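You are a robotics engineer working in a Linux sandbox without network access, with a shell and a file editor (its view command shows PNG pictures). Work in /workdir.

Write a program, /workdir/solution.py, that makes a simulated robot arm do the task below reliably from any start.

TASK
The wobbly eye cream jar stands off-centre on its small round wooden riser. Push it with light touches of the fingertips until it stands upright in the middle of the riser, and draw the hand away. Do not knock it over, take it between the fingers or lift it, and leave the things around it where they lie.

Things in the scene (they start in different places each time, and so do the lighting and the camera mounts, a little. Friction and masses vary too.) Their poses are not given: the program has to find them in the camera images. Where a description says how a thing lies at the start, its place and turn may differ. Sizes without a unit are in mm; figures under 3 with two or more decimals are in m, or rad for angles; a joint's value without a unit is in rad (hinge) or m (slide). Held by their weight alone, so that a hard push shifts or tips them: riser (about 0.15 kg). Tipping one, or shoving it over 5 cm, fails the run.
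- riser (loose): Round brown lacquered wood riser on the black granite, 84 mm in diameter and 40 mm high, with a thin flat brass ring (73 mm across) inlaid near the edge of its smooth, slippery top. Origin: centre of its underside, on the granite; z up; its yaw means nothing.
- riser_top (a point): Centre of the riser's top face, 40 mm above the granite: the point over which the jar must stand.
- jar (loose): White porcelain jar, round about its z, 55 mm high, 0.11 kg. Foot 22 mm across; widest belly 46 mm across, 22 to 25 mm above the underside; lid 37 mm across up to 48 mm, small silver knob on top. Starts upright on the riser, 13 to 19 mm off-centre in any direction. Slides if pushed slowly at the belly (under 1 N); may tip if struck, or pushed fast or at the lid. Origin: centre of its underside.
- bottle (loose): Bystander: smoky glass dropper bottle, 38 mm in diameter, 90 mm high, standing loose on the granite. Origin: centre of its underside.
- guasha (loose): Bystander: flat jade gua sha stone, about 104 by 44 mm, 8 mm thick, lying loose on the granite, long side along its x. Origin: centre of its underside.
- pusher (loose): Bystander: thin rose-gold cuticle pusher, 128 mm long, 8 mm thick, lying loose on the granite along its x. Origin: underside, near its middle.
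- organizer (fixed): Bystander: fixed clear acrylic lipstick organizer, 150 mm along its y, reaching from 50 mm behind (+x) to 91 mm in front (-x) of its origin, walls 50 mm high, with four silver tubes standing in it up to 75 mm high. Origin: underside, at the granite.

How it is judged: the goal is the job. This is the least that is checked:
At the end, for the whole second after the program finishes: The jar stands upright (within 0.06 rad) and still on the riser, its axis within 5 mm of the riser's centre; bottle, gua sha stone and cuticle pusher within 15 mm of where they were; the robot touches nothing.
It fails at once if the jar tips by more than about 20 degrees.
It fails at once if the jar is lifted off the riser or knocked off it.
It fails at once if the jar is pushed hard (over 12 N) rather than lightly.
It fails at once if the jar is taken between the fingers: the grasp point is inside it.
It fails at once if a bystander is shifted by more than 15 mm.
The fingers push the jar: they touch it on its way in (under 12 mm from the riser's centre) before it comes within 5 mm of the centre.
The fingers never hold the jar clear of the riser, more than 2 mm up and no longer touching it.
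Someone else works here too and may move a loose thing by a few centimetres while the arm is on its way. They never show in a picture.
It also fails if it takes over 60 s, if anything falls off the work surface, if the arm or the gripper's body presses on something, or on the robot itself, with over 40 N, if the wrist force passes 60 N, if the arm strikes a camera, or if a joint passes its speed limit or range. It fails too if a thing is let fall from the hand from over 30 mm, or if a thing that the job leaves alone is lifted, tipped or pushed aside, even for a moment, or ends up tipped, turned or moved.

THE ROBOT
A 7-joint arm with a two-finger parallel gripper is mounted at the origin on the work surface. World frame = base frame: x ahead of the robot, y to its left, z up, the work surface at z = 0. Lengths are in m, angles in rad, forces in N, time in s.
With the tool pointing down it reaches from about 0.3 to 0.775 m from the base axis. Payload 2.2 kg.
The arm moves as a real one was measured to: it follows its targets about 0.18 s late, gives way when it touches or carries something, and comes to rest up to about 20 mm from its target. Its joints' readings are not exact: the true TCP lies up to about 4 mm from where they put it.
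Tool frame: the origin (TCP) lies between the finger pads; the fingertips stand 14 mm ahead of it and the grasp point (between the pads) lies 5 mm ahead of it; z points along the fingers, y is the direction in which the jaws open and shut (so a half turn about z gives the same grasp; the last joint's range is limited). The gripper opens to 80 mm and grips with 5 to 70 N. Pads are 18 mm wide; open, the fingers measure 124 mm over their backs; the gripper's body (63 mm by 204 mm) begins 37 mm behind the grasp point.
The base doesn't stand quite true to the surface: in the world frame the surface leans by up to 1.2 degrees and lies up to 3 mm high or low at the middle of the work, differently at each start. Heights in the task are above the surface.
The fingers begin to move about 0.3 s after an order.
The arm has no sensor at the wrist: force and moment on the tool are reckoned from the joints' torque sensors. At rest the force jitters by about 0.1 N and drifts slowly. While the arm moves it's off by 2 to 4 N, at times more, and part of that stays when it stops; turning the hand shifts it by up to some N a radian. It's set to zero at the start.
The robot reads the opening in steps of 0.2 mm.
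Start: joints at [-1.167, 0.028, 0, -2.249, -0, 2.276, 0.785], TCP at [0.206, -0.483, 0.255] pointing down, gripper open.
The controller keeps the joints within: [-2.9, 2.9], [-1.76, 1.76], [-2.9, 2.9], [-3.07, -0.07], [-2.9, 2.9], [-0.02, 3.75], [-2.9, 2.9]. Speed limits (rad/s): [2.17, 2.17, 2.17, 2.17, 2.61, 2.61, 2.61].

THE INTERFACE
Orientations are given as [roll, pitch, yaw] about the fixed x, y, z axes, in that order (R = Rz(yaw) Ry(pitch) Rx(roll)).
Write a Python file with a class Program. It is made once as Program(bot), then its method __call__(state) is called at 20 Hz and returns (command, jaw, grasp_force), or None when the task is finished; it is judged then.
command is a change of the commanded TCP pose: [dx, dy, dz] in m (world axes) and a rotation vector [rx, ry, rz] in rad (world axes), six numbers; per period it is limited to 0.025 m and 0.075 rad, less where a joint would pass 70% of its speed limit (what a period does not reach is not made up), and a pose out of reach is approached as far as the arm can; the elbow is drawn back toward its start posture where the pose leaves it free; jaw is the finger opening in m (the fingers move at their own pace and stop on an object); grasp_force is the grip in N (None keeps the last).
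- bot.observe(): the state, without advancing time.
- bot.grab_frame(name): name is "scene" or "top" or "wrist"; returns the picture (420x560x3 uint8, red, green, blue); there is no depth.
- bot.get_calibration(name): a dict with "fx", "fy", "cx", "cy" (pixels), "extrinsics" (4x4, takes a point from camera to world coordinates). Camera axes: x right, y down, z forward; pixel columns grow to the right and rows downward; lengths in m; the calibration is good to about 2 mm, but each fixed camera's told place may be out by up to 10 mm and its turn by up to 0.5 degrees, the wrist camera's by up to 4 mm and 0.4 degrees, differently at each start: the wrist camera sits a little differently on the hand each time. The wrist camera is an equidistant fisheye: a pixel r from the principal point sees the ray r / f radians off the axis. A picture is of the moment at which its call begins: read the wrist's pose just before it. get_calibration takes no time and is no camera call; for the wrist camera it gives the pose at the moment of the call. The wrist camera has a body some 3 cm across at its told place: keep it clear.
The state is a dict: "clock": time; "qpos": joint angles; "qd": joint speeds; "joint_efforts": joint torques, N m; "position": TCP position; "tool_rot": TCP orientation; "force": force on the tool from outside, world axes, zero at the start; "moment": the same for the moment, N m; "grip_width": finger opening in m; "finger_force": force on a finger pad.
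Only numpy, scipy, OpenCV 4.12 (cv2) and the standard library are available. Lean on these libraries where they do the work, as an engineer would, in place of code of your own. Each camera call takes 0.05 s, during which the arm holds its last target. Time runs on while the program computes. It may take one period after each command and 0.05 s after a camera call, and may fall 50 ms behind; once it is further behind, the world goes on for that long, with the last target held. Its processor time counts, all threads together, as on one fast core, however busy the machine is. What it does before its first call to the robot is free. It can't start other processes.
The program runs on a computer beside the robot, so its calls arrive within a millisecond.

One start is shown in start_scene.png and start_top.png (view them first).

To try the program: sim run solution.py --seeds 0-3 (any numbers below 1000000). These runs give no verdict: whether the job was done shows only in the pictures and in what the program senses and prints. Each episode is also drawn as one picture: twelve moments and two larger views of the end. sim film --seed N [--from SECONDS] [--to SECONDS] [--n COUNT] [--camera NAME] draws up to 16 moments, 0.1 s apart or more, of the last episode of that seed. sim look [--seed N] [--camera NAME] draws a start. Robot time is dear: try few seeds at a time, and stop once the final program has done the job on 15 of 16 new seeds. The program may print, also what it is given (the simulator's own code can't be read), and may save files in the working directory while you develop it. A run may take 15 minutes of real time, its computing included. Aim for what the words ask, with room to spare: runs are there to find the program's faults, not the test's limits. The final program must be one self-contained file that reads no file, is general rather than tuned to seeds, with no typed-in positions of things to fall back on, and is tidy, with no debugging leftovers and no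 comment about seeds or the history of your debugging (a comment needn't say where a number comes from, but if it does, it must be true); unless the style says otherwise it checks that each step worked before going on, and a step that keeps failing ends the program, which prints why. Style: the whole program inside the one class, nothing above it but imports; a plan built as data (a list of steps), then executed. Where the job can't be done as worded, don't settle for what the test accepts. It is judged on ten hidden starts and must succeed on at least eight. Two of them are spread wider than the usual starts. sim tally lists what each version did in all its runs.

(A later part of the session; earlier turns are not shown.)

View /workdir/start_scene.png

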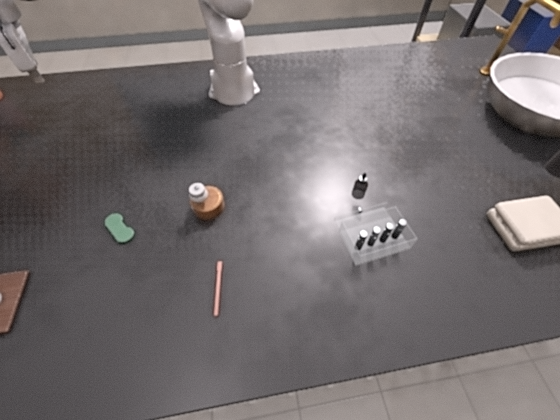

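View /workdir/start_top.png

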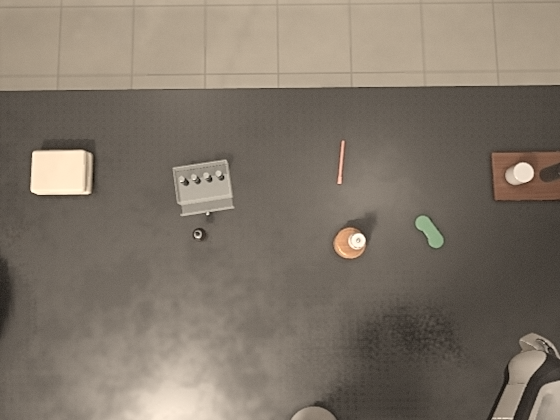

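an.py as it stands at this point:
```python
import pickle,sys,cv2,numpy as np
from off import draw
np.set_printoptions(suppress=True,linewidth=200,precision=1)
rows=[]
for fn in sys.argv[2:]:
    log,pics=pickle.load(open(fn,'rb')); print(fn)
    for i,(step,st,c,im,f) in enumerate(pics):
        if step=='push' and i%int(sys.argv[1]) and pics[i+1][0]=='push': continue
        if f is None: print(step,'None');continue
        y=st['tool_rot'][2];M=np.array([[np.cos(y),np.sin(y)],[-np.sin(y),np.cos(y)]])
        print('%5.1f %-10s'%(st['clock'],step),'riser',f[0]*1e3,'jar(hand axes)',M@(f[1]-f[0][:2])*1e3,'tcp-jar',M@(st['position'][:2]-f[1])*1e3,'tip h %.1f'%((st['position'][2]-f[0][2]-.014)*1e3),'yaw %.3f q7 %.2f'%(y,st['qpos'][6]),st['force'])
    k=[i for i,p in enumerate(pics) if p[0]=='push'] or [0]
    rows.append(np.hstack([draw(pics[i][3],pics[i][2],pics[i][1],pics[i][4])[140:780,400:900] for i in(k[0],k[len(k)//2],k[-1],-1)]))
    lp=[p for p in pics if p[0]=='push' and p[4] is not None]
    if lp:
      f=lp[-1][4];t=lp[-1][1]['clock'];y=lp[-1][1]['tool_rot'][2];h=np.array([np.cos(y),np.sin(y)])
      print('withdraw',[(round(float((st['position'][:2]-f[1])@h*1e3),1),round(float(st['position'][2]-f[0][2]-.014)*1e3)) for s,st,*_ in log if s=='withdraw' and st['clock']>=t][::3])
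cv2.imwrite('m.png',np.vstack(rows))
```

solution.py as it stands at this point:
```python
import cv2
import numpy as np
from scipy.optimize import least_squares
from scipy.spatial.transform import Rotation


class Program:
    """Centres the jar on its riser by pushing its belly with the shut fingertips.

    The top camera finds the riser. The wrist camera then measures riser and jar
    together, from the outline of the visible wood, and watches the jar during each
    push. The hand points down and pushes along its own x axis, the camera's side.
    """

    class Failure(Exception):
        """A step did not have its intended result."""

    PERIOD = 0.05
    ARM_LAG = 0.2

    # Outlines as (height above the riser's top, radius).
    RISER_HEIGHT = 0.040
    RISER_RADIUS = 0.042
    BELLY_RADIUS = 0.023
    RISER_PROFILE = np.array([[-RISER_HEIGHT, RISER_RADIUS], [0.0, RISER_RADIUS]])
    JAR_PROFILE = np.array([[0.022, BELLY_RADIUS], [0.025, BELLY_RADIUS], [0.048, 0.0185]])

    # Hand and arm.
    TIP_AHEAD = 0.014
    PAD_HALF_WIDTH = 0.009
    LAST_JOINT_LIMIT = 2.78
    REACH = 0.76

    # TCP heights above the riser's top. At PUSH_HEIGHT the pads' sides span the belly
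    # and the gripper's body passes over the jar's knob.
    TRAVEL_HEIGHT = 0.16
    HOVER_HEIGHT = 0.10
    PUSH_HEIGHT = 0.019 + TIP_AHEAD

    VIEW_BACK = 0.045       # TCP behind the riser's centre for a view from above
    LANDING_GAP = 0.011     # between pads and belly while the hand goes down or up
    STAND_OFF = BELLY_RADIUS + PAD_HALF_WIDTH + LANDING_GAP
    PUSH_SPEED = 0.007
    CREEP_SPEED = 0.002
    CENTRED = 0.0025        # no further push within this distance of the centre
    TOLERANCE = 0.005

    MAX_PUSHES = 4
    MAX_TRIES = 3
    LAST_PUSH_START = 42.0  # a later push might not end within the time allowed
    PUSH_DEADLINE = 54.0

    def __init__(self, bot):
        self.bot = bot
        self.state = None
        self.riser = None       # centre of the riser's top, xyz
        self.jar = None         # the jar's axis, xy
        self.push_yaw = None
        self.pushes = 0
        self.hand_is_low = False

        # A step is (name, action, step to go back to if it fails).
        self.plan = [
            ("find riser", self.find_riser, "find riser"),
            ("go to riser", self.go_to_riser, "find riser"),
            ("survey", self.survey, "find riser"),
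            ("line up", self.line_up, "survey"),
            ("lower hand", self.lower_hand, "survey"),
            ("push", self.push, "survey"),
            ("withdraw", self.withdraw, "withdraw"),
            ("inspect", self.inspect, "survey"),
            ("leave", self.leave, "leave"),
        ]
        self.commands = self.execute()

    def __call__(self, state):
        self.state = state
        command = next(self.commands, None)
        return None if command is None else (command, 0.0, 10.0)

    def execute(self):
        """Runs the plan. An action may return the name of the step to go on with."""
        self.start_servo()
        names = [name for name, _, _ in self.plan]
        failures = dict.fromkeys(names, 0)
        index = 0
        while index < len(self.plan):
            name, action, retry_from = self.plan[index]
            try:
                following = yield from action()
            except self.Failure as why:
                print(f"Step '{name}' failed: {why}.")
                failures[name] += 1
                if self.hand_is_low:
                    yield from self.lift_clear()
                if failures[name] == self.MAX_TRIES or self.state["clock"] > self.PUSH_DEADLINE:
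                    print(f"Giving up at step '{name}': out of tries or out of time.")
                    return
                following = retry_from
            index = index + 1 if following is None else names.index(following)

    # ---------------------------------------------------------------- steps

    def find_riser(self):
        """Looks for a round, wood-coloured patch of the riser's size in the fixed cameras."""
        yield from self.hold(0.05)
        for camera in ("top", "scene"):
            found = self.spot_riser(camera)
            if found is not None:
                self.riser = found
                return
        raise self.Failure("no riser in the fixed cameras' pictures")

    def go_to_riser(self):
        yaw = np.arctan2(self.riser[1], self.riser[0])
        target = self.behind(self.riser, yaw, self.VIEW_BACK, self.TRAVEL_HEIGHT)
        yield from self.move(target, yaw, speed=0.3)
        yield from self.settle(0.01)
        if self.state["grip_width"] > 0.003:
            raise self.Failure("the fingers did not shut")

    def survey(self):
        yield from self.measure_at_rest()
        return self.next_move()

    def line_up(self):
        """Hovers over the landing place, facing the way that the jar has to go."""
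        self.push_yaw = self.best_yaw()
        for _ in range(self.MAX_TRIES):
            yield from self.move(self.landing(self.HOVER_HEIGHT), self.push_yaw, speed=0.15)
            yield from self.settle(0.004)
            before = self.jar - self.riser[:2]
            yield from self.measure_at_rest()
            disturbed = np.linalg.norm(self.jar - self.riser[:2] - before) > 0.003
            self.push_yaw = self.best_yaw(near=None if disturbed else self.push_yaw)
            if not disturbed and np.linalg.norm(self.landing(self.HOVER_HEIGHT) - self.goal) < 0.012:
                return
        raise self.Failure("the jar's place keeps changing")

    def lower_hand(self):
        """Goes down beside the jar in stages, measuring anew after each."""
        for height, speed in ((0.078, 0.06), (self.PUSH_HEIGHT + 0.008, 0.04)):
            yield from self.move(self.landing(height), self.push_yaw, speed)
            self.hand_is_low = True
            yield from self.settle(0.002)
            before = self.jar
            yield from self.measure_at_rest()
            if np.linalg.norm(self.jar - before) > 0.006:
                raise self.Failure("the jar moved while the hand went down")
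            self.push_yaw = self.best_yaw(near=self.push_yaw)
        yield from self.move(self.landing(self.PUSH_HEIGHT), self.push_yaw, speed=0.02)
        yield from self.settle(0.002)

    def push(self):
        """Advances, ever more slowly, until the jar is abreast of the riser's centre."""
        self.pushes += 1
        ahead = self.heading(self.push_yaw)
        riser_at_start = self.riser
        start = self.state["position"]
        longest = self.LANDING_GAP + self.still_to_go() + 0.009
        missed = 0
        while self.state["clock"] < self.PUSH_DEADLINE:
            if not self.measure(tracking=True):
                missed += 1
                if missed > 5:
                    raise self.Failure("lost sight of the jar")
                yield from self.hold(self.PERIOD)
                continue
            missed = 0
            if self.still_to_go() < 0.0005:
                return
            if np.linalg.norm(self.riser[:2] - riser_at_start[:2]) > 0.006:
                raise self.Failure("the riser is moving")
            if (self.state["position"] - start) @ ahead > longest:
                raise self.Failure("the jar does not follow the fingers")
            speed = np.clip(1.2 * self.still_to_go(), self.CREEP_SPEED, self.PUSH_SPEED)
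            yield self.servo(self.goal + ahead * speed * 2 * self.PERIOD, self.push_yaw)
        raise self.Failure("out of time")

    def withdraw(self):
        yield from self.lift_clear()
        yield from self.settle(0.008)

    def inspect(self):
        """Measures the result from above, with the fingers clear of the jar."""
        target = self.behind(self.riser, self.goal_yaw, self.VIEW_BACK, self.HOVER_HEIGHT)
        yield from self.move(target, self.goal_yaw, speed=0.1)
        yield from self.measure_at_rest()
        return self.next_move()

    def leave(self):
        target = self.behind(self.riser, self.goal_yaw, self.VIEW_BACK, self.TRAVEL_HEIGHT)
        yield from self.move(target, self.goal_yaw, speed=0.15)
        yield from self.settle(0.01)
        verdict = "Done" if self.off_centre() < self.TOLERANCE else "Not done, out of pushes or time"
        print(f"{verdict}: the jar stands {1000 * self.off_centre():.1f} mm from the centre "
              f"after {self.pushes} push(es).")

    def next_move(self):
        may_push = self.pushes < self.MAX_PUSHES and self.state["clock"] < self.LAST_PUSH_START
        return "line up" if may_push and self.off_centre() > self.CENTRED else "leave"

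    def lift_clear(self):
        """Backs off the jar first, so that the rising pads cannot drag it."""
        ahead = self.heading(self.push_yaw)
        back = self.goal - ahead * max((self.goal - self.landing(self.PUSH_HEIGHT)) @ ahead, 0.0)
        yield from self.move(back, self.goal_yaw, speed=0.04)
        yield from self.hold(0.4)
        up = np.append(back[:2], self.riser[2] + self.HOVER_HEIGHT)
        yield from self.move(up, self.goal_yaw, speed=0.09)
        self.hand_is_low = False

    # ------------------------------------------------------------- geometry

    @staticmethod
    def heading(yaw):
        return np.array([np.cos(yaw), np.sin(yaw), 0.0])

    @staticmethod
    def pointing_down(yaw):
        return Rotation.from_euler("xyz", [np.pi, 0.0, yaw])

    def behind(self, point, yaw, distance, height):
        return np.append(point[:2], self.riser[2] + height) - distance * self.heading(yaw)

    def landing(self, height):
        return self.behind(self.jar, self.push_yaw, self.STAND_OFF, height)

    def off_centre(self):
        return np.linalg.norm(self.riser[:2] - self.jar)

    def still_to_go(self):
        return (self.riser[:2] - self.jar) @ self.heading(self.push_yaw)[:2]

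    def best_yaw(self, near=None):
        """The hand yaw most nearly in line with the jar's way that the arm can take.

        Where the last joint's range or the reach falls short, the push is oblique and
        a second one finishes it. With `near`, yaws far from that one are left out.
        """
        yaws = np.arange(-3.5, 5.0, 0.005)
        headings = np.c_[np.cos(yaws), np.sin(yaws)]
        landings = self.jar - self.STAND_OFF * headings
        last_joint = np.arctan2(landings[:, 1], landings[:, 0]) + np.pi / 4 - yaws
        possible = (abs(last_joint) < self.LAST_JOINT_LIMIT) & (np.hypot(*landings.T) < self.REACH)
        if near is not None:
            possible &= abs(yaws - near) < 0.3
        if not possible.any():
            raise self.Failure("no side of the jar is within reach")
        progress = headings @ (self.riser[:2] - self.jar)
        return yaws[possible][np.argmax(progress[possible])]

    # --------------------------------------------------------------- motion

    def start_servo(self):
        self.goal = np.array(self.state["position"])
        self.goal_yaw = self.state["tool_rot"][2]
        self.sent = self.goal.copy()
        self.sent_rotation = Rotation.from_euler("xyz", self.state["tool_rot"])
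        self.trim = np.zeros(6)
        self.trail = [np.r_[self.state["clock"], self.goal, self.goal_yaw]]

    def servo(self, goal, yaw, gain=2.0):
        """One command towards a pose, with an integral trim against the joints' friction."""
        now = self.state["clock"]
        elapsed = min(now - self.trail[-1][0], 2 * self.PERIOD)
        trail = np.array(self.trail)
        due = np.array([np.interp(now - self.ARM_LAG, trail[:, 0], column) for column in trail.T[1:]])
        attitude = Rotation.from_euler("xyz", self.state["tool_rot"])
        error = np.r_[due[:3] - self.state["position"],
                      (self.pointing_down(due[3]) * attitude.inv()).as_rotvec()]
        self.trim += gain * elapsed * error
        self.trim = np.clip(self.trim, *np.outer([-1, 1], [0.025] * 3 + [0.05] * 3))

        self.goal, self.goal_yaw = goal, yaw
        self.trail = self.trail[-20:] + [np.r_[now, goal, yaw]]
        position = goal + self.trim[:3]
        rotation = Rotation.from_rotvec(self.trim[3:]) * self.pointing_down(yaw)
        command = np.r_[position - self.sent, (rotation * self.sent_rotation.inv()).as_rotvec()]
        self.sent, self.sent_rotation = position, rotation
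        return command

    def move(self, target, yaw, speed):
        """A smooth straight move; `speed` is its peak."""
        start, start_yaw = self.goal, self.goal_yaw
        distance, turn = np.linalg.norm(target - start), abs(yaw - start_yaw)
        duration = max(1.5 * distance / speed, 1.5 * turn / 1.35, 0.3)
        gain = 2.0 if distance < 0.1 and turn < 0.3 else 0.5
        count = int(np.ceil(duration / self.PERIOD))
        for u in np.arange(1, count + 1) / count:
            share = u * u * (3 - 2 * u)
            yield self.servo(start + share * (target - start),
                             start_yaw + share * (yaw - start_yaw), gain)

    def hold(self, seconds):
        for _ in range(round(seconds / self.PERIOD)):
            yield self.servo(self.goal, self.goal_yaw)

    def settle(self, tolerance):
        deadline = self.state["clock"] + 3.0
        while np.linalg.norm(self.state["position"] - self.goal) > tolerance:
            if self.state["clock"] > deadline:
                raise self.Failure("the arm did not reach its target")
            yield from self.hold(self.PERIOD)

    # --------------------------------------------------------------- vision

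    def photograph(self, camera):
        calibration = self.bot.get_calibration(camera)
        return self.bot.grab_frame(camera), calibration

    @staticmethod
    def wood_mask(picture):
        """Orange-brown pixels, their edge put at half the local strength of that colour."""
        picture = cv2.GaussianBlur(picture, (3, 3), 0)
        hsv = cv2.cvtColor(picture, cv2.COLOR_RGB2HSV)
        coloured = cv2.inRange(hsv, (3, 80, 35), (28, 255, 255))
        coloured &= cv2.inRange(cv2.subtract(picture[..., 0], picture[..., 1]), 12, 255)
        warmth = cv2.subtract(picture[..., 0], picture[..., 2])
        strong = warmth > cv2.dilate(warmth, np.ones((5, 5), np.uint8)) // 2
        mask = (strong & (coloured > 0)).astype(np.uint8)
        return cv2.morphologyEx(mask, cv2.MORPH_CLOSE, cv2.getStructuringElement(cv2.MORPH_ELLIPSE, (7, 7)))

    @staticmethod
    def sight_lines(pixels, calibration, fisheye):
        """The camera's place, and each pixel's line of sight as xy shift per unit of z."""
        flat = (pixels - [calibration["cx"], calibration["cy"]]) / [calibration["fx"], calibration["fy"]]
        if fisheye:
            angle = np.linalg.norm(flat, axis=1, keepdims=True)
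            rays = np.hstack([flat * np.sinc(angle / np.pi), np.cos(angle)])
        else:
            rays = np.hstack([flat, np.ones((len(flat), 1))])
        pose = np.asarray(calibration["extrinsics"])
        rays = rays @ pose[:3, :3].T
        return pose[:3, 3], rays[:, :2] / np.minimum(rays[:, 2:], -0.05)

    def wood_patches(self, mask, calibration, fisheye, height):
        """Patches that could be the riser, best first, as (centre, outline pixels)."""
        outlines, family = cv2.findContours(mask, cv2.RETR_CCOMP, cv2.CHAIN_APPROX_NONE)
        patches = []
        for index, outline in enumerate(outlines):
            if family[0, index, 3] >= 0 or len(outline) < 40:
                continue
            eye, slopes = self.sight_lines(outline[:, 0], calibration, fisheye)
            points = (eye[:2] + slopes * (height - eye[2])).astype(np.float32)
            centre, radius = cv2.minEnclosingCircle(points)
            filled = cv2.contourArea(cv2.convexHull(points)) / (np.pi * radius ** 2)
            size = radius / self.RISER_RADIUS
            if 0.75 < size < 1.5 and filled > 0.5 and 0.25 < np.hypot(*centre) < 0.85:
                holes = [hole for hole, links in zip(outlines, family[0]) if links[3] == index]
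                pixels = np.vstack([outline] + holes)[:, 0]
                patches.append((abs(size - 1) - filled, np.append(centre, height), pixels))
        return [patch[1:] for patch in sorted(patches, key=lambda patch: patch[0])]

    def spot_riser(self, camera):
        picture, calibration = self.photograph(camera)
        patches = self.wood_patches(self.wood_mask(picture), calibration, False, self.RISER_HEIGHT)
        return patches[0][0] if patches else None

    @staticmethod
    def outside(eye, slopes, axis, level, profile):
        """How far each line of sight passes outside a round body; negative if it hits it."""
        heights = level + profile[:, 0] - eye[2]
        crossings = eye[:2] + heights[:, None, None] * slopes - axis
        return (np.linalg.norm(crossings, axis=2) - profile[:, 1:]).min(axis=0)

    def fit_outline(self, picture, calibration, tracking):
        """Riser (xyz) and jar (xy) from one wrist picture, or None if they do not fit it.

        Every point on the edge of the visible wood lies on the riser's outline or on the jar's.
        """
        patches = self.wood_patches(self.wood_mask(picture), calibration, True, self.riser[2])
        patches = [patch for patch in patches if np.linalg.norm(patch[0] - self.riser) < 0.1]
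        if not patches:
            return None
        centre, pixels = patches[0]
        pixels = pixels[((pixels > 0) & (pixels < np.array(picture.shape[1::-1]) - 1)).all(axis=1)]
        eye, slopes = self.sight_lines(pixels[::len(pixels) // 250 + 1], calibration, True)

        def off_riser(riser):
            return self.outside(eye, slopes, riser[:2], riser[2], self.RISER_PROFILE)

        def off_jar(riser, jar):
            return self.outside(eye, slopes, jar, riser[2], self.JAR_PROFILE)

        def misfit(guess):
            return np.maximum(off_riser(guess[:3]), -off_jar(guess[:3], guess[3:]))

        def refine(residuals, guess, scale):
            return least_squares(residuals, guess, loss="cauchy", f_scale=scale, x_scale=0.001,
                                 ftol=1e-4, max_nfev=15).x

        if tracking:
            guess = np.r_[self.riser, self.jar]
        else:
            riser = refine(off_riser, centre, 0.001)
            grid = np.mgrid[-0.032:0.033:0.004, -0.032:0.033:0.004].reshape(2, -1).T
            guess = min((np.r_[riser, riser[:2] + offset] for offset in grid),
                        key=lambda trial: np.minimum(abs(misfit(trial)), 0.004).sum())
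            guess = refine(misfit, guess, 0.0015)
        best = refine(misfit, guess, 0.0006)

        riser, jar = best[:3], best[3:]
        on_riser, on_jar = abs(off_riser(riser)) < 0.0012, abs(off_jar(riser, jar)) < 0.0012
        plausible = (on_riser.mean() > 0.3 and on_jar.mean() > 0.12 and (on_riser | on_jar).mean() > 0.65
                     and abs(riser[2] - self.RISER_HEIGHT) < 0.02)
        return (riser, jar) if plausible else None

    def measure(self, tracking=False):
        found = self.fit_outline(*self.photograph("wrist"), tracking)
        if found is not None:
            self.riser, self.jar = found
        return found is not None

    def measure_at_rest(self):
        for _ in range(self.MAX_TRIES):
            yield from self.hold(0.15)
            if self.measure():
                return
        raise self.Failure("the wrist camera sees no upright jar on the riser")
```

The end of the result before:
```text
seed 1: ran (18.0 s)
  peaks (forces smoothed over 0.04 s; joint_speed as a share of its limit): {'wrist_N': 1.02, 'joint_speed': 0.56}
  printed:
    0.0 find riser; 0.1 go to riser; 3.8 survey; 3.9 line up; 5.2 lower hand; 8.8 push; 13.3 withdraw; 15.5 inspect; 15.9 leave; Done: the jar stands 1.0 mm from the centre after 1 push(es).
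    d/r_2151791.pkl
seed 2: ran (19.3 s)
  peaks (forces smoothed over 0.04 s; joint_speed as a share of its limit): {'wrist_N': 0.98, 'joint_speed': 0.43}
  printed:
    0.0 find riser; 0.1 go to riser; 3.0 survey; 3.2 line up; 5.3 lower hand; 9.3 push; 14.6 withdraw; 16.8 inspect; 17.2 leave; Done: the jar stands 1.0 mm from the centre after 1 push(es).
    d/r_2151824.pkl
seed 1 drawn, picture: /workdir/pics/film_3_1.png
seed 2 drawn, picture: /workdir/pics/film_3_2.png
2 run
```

```bash
cd /workdir; python3 an.py 3 d/r_2151791.pkl d/r_2151824.pkl
```

View /workdir/m.png

View /workdir/pics/film_3_1.png

```text
d/r_2151791.pkl
  4.0 survey     riser [476.4 208.6  41.4] jar(hand axes) [-9.4 11.9] tcp-jar [-33.7  13.6] tip h 143.3 yaw 0.471 q7 0.76 [ 0.5 10.2 -1.2]
  5.2 line up    riser [477.2 212.   41.7] jar(hand axes) [-15.1  -0.2] tcp-jar [-44.1  -1.4] tip h 83.0 yaw -0.427 q7 1.77 [2.7 4.8 2.5]
  6.1 lower hand riser [476.6 212.6  41.3] jar(hand axes) [-14.9  -0.4] tcp-jar [-42.9   0.2] tip h 61.1 yaw -0.429 q7 1.78 [1.3 4.4 2.5]
  7.8 lower hand riser [475.9 213.   41. ] jar(hand axes) [-15.    0.2] tcp-jar [-42.7  -1.1] tip h 25.6 yaw -0.398 q7 1.75 [2.1 4.2 2.5]
  9.0 push       riser [475.7 213.1  41.2] jar(hand axes) [-14.9   0.1] tcp-jar [-42.6  -0.4] tip h 18.5 yaw -0.410 q7 1.75 [0.8 4.  2. ]
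  9.3 push       riser [475.8 213.2  41.1] jar(hand axes) [-15.   -0.1] tcp-jar [-40.1  -0.1] tip h 18.9 yaw -0.416 q7 1.75 [0.6 4.4 1.6]
  9.6 push       riser [475.8 213.2  41. ] jar(hand axes) [-15.   -0.1] tcp-jar [-37.6   0.2] tip h 18.8 yaw -0.421 q7 1.75 [0.6 4.6 1.8]
  9.9 push       riser [475.8 213.2  41. ] jar(hand axes) [-15.   -0.2] tcp-jar [-35.4   0.6] tip h 18.6 yaw -0.424 q7 1.75 [-0.2  4.7  1.9]
 10.2 push       riser [475.8 213.3  40.9] jar(hand axes) [-15.1  -0.2] tcp-jar [-33.3   0.9] tip h 18.6 yaw -0.422 q7 1.74 [0.6 4.4 1.7]
 10.5 push       riser [475.8 213.3  40.9] jar(hand axes) [-15.1  -0.2] tcp-jar [-31.1   0.8] tip h 18.6 yaw -0.417 q7 1.73 [1.  4.8 2. ]
 10.8 push       riser [475.8 213.3  40.9] jar(hand axes) [-15.   -0.2] tcp-jar [-29.7   0.5] tip h 18.8 yaw -0.415 q7 1.72 [1.  4.8 1.4]
 11.1 push       riser [475.9 213.3  40.8] jar(hand axes) [-13.7  -0.3] tcp-jar [-29.4   0.4] tip h 19.0 yaw -0.414 q7 1.72 [1.4 5.4 0.8]
 11.4 push       riser [475.9 213.3  40.7] jar(hand axes) [-11.2  -0.5] tcp-jar [-29.4   0.4] tip h 19.1 yaw -0.414 q7 1.71 [1.6 4.7 0.8]
 11.7 push       riser [476.  213.3  40.7] jar(hand axes) [-8.8 -0.7] tcp-jar [-29.4   0.5] tip h 19.2 yaw -0.415 q7 1.71 [1.7 4.2 0.4]
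 12.0 push       riser [476.  213.4  40.6] jar(hand axes) [-6.6 -0.8] tcp-jar [-29.5   0.6] tip h 19.4 yaw -0.415 q7 1.70 [1.7 3.7 0.1]
 12.3 push       riser [475.9 213.4  40.5] jar(hand axes) [-4.5 -0.9] tcp-jar [-29.4   0.8] tip h 19.5 yaw -0.415 q7 1.70 [1.7 3.7 0.6]
 12.6 push       riser [475.8 213.4  40.4] jar(hand axes) [-2.5 -0.9] tcp-jar [-29.5   0.8] tip h 19.6 yaw -0.415 q7 1.69 [1.3 3.9 1.2]
 12.9 push       riser [475.8 213.5  40.3] jar(hand axes) [-1.3 -1.1] tcp-jar [-29.6   0.9] tip h 19.7 yaw -0.415 q7 1.69 [1.2 4.3 1.3]
 13.2 push       riser [475.8 213.5  40.3] jar(hand axes) [-0.7 -1.1] tcp-jar [-29.7   0.8] tip h 19.7 yaw -0.415 q7 1.69 [1.  4.  1.5]
 13.4 push       riser [475.7 213.5  40.2] jar(hand axes) [-0.3 -1.2] tcp-jar [-29.6   0.8] tip h 19.8 yaw -0.415 q7 1.69 [1.2 4.1 1.6]
 16.0 inspect    riser [477.2 211.8  41.2] jar(hand axes) [-0.5 -0.9] tcp-jar [-48.4  -0.6] tip h 88.3 yaw -0.415 q7 1.70 [ 2.   3.6 -1.3]
withdraw [(-29.6, 20), (-29.5, 20), (-29.5, 20), (-30.7, 20), (-34.1, 19), (-37.7, 18), (-40.0, 17), (-41.2, 16), (-41.5, 17), (-40.9, 22), (-40.6, 34), (-40.7, 50), (-41.2, 67), (-42.1, 80)]
d/r_2151824.pkl
  3.2 survey     riser [455.6  40.9  38.4] jar(hand axes) [-14.1  -8. ] tcp-jar [-22.6  22.3] tip h 147.7 yaw 0.130 q7 0.70 [-0.3 -0.  -0.2]
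  5.3 line up    riser [457.6  41.8  37. ] jar(hand axes) [-16.4   0.1] tcp-jar [-44.   -0.2] tip h 85.6 yaw 0.651 q7 0.14 [1.3 2.5 2. ]
  7.0 lower hand riser [457.5  42.7  37. ] jar(hand axes) [-16.5  -0. ] tcp-jar [-43.3  -0.7] tip h 63.7 yaw 0.646 q7 0.16 [-1.2  1.7  0.5]
  8.6 lower hand riser [457.3  43.8  36.8] jar(hand axes) [-16.8  -0.1] tcp-jar [-42.8  -1.1] tip h 25.1 yaw 0.650 q7 0.17 [-1.   1.4  0.9]
  9.6 push       riser [457.2  43.9  36.9] jar(hand axes) [-16.7  -0.1] tcp-jar [-42.7  -0. ] tip h 18.0 yaw 0.652 q7 0.17 [-1.1  0.5  1.2]
  9.8 push       riser [457.2  44.   36.8] jar(hand axes) [-16.8  -0.1] tcp-jar [-41.1   0.4] tip h 18.5 yaw 0.655 q7 0.17 [-1.8  0.5  0.5]
 10.2 push       riser [457.2  44.   36.8] jar(hand axes) [-16.8  -0.1] tcp-jar [-38.2   0. ] tip h 19.2 yaw 0.659 q7 0.17 [-2.2 -0.  -0.9]
 10.4 push       riser [457.2  44.1  36.9] jar(hand axes) [-16.8  -0.1] tcp-jar [-35.6  -0.5] tip h 18.9 yaw 0.661 q7 0.17 [-2.2 -0.1 -0.9]
 10.8 push       riser [457.1  44.2  36.8] jar(hand axes) [-16.9  -0.1] tcp-jar [-33.1  -0.7] tip h 18.5 yaw 0.659 q7 0.18 [-1.9 -0.2 -1. ]
 11.1 push       riser [457.1  44.3  36.8] jar(hand axes) [-16.9  -0.2] tcp-jar [-30.7  -0.8] tip h 18.4 yaw 0.657 q7 0.18 [-1.8 -0.9 -1.1]
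 11.3 push       riser [457.1  44.2  36.8] jar(hand axes) [-16.9  -0.2] tcp-jar [-28.9  -0.7] tip h 18.5 yaw 0.656 q7 0.19 [-1.8 -0.9 -0.5]
 11.7 push       riser [457.1  44.2  36.9] jar(hand axes) [-16.5  -0.1] tcp-jar [-28.1  -0.5] tip h 18.6 yaw 0.656 q7 0.19 [-2.3 -1.3 -0.8]
 11.9 push       riser [457.   44.2  36.9] jar(hand axes) [-14.7  -0.3] tcp-jar [-27.8  -0.3] tip h 18.8 yaw 0.656 q7 0.19 [-1.7 -1.2 -0.2]
 12.2 push       riser [457.   44.2  36.9] jar(hand axes) [-12.3  -0.6] tcp-jar [-27.8  -0.1] tip h 18.8 yaw 0.656 q7 0.20 [-1.4 -1.  -0.5]
 12.6 push       riser [457.   44.3  37. ] jar(hand axes) [-10.   -0.9] tcp-jar [-27.8   0.1] tip h 18.7 yaw 0.656 q7 0.20 [-1.2 -1.2 -0.5]
 12.8 push       riser [456.9  44.3  37. ] jar(hand axes) [-7.9 -1.1] tcp-jar [-27.8   0.2] tip h 18.7 yaw 0.656 q7 0.20 [-2.  -1.5  0. ]
 13.2 push       riser [456.9  44.4  37. ] jar(hand axes) [-5.8 -1.2] tcp-jar [-27.8   0.3] tip h 18.7 yaw 0.656 q7 0.20 [-1.9 -1.5 -0.2]
 13.4 push       riser [456.9  44.4  37.1] jar(hand axes) [-3.8 -1.3] tcp-jar [-27.9   0.3] tip h 18.7 yaw 0.656 q7 0.21 [-2.4 -1.7 -0. ]
 13.8 push       riser [456.8  44.4  37. ] jar(hand axes) [-2.  -1.3] tcp-jar [-28.    0.3] tip h 18.6 yaw 0.656 q7 0.21 [-2.  -1.2 -0.3]
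 14.1 push       riser [456.8  44.4  37.1] jar(hand axes) [-1.3 -1.3] tcp-jar [-28.1   0.3] tip h 18.6 yaw 0.656 q7 0.21 [-1.7 -1.2 -0.6]
 14.3 push       riser [456.8  44.4  37. ] jar(hand axes) [-0.8 -1.3] tcp-jar [-28.1   0.4] tip h 18.7 yaw 0.656 q7 0.21 [-1.6 -1.1 -0.6]
 14.7 push       riser [456.8  44.4  37.1] jar(hand axes) [-0.3 -1.3] tcp-jar [-28.1   0.4] tip h 18.7 yaw 0.655 q7 0.21 [-1.3 -1.  -0.5]
 17.3 inspect    riser [457.5  41.8  37.3] jar(hand axes) [ 0.4 -1. ] tcp-jar [-47.    4.5] tip h 89.2 yaw 0.655 q7 0.17 [-0.7  0.9 -1. ]
withdraw [(-28.0, 19), (-27.9, 19), (-28.4, 19), (-29.8, 18), (-33.5, 17), (-37.3, 15), (-39.3, 14), (-40.3, 13), (-40.7, 15), (-40.4, 21), (-39.9, 31), (-40.4, 45), (-41.1, 61), (-42.1, 76)]
```

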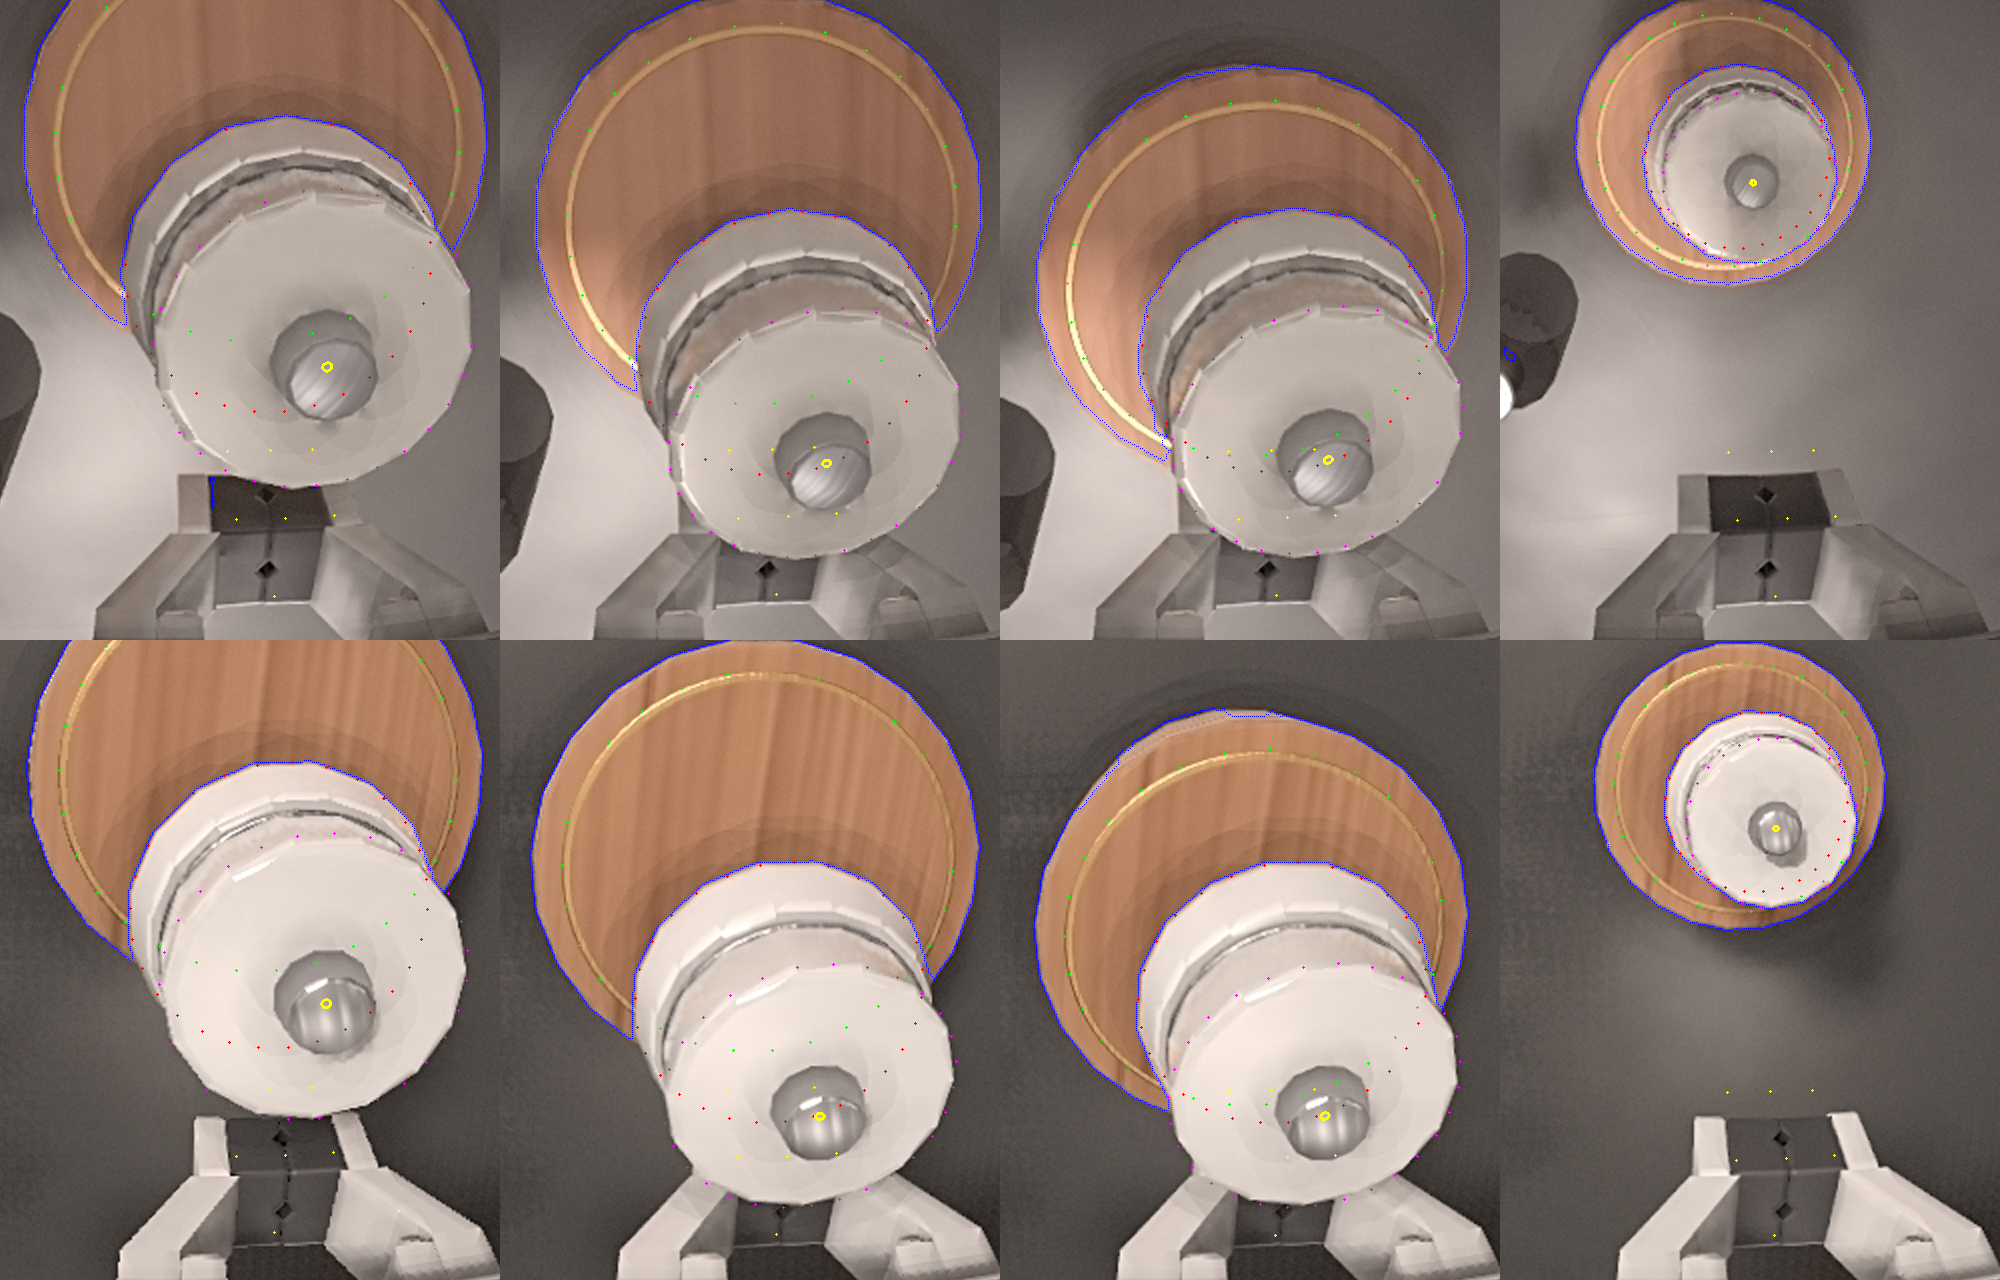

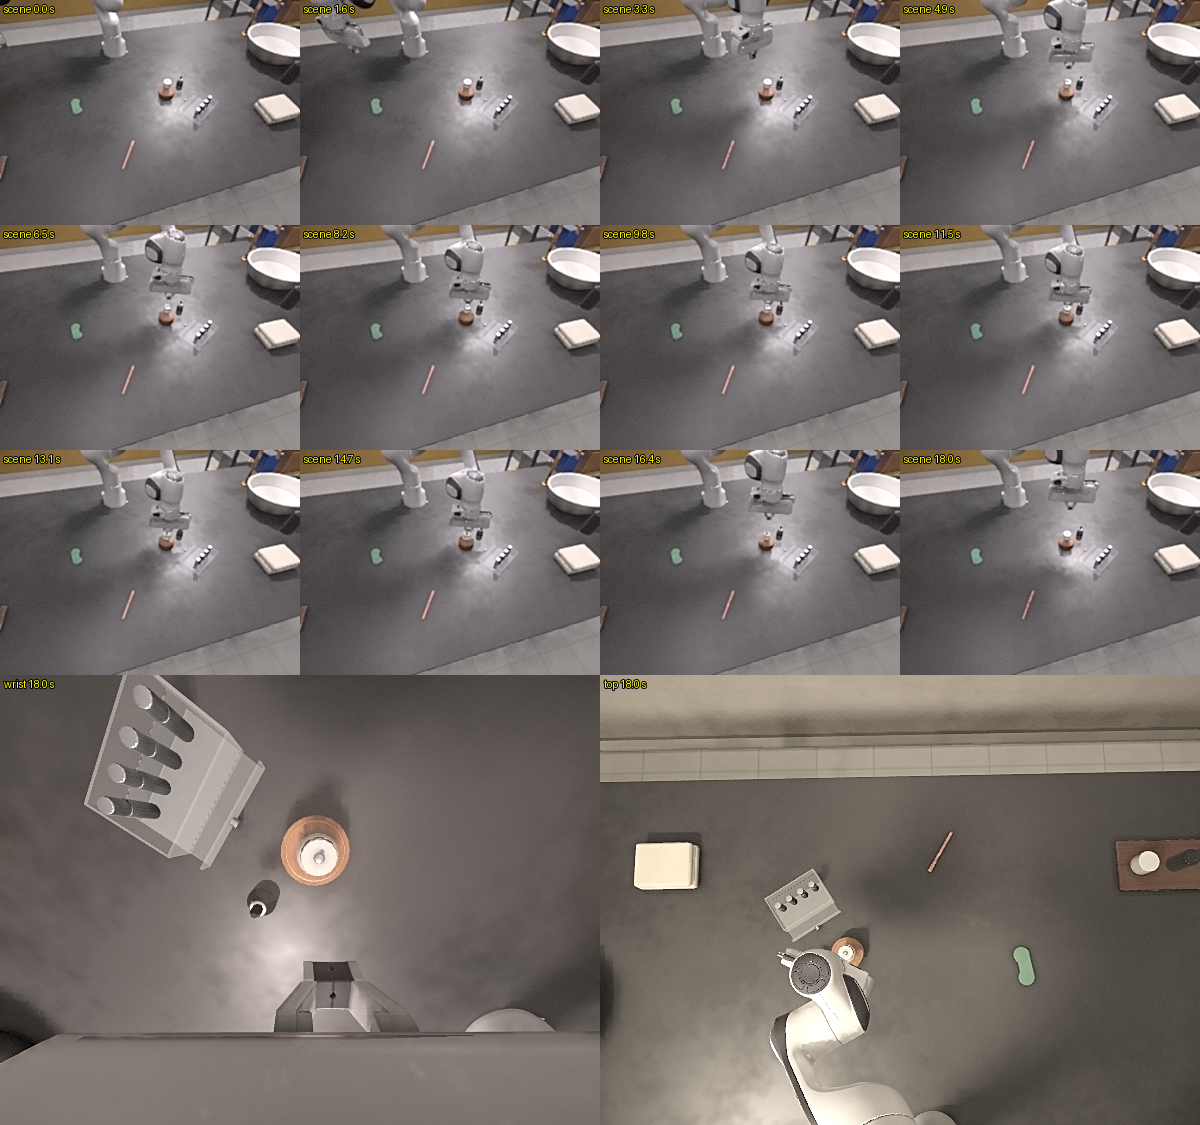

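```bash
cd /workdir; python3 - <<'E'
s=open('solution.py').read()
a=s.index("    def lower_hand(self):");b=s.index("    def withdraw(self):")
s=s[:a]+'''    def lower_hand(self):
        """Goes down beside the jar, keeping it in view and slowing towards the end."""
        yield from self.move(self.landing(self.goal[2] - self.riser[2]), self.push_yaw, speed=0.04)
        self.hand_is_low = True
        jar_at_start = self.jar
        height = self.goal[2] - self.riser[2]
        while height > self.PUSH_HEIGHT:
            yield from self.track()
            if np.linalg.norm(self.jar - jar_at_start) > 0.007:
                raise self.Failure("the jar moved while the hand went down")
            speed = np.clip(1.5 * (height - self.PUSH_HEIGHT), 0.006, 0.035)
            height = max(height - speed * self.TRACKING_PERIOD, self.PUSH_HEIGHT)
            yield self.servo(self.landing(height), self.push_yaw)
        yield from self.settle(0.002)

    def push(self):
        """Advances, ever more slowly, until the jar is abreast of the riser's centre."""
        self.pushes += 1
        ahead = self.heading(self.push_yaw)
        riser_at_start = self.riser
        start = self.state["position"]
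        longest = self.LANDING_GAP + self.still_to_go() + 0.010
        while True:
            yield from self.track()
            if self.still_to_go() < 0.0005:
                return
            if np.linalg.norm(self.riser[:2] - riser_at_start[:2]) > 0.006:
                raise self.Failure("the riser is moving")
            if (self.state["position"] - start) @ ahead > longest:
                raise self.Failure("the jar does not follow the fingers")
            if self.state["clock"] > self.DEADLINE:
                raise self.Failure("out of time")
            speed = np.clip(1.2 * self.still_to_go(), self.CREEP_SPEED, self.PUSH_SPEED)
            yield self.servo(self.goal + ahead * speed * self.TRACKING_PERIOD, self.push_yaw)

'''+s[b:]
a=s.index("    def lift_clear(self):");b=s.index("    # ------------------------------------------------------------- geometry")
s=s[:a]+'''    def lift_clear(self):
        """Backs off the jar before rising, so that the pads cannot drag it.

        The way back climbs a little, because the arm sags when it reverses.
        """
        ahead = self.heading(self.push_yaw)
        retreat = np.clip((self.goal - self.landing(self.PUSH_HEIGHT)) @ ahead, 0.0, 0.015)
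        back = self.goal - retreat * ahead + [0.0, 0.0, 0.4 * retreat]
        yield from self.move(back, self.goal_yaw, speed=0.025)
        yield from self.hold(0.3)
        up = np.append(back[:2], self.riser[2] + self.HOVER_HEIGHT)
        yield from self.move(up, self.goal_yaw, speed=0.09)
        self.hand_is_low = False

'''+s[b:]
s+='''
    def track(self):
        """Follows the jar from its last place, and stops for a full search if that fails."""
        if not self.measure(tracking=True):
            yield from self.measure_at_rest()
'''
s=s.replace("PUSH_DEADLINE = 54.0","DEADLINE = 52.0").replace("PUSH_DEADLINE","DEADLINE").replace("LAST_PUSH_START = 42.0","LAST_PUSH_START = 38.0")
s=s.replace("    ARM_LAG = 0.2\n","    TRACKING_PERIOD = 0.1   # one picture and one command\n    ARM_LAG = 0.2\n")
s=s.replace("self.trail[-1][0], 2 * self.PERIOD)","self.trail[-1][0], self.TRACKING_PERIOD)")
open('solution.py','w').write(s)
E
sed -i "s/if step=='push' and i%int(sys.argv\[1\]) and pics\[i+1\]\[0\]=='push'/if f is not None and i%int(sys.argv[1]) and i+1<len(pics) and pics[i+1][0]==step/" an.py
cat solution.py tail.txt > dev.py; for s in 13 22 37; do sim run dev.py --seeds $s; done | tee o.txt; python3 an.py 8 $(grep -o 'd/r_.*pkl' o.txt)
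```

View /workdir/m.png

```text
seed 13: stopped at 28.25 s: the program stopped with an error, or used up its computing time (28.25 s)
  peaks (forces smoothed over 0.04 s; joint_speed as a share of its limit): {'wrist_N': 0.8, 'joint_speed': 0.52}
  printed:
    Traceback (most recent call last):
      File "/workdir/dev.py", line 442, in __call__
        n='d/r_%d.pkl'%(time.time()*10%1e7); pickle.dump((s.log,s.pics),open(n,'wb')); print(n)
                                             ~~~~~~~~~~~^^^^^^^^^^^^^^^^^^^^^^^^^^^^^
    OSError: [Errno 27] File too large
    0.0 find riser; 0.1 go to riser; 3.5 survey; 3.6 line up; 5.9 lower hand; 9.4 push; 13.8 withdraw; 16.0 inspect; 16.4 line up; 17.4 lower hand; 20.8 push; 24.9 withdraw; 27.1 inspect; 27.5 leave; Done: the jar stands 0.2 mm from the centre after 2 push(es).
seed 13 drawn, picture: /workdir/pics/film_4_13.png
1 run
seed 22: ran (18.9 s)
  peaks (forces smoothed over 0.04 s; joint_speed as a share of its limit): {'wrist_N': 1.01, 'joint_speed': 0.52}
  printed:
    0.0 find riser; 0.1 go to riser; 3.0 survey; 3.1 line up; 5.4 lower hand; 8.8 push; 14.1 withdraw; 16.4 inspect; 16.9 leave; Done: the jar stands 1.8 mm from the centre after 1 push(es).
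    d/r_2154132.pkl
seed 22 drawn, picture: /workdir/pics/film_5_22.png
1 run
seed 37: ran (19.0 s)
  peaks (forces smoothed over 0.04 s; joint_speed as a share of its limit): {'wrist_N': 1.02, 'joint_speed': 0.5}
  printed:
    0.0 find riser; 0.1 go to riser; 3.1 survey; 3.3 line up; 5.5 lower hand; 9.0 push; 14.2 withdraw; 16.5 inspect; 16.9 leave; Done: the jar stands 1.0 mm from the centre after 1 push(es).
    d/r_2154565.pkl
seed 37 drawn, picture: /workdir/pics/film_6_37.png
1 run
Traceback (most recent call last):
  File "/workdir/an.py", line 6, in <module>
    log,pics=pickle.load(open(fn,'rb')); print(fn)
                         ~~~~^^^^^^^^^
FileNotFoundError: [Errno 2] No such file or directory: 'd/r_%d.pkl'
```

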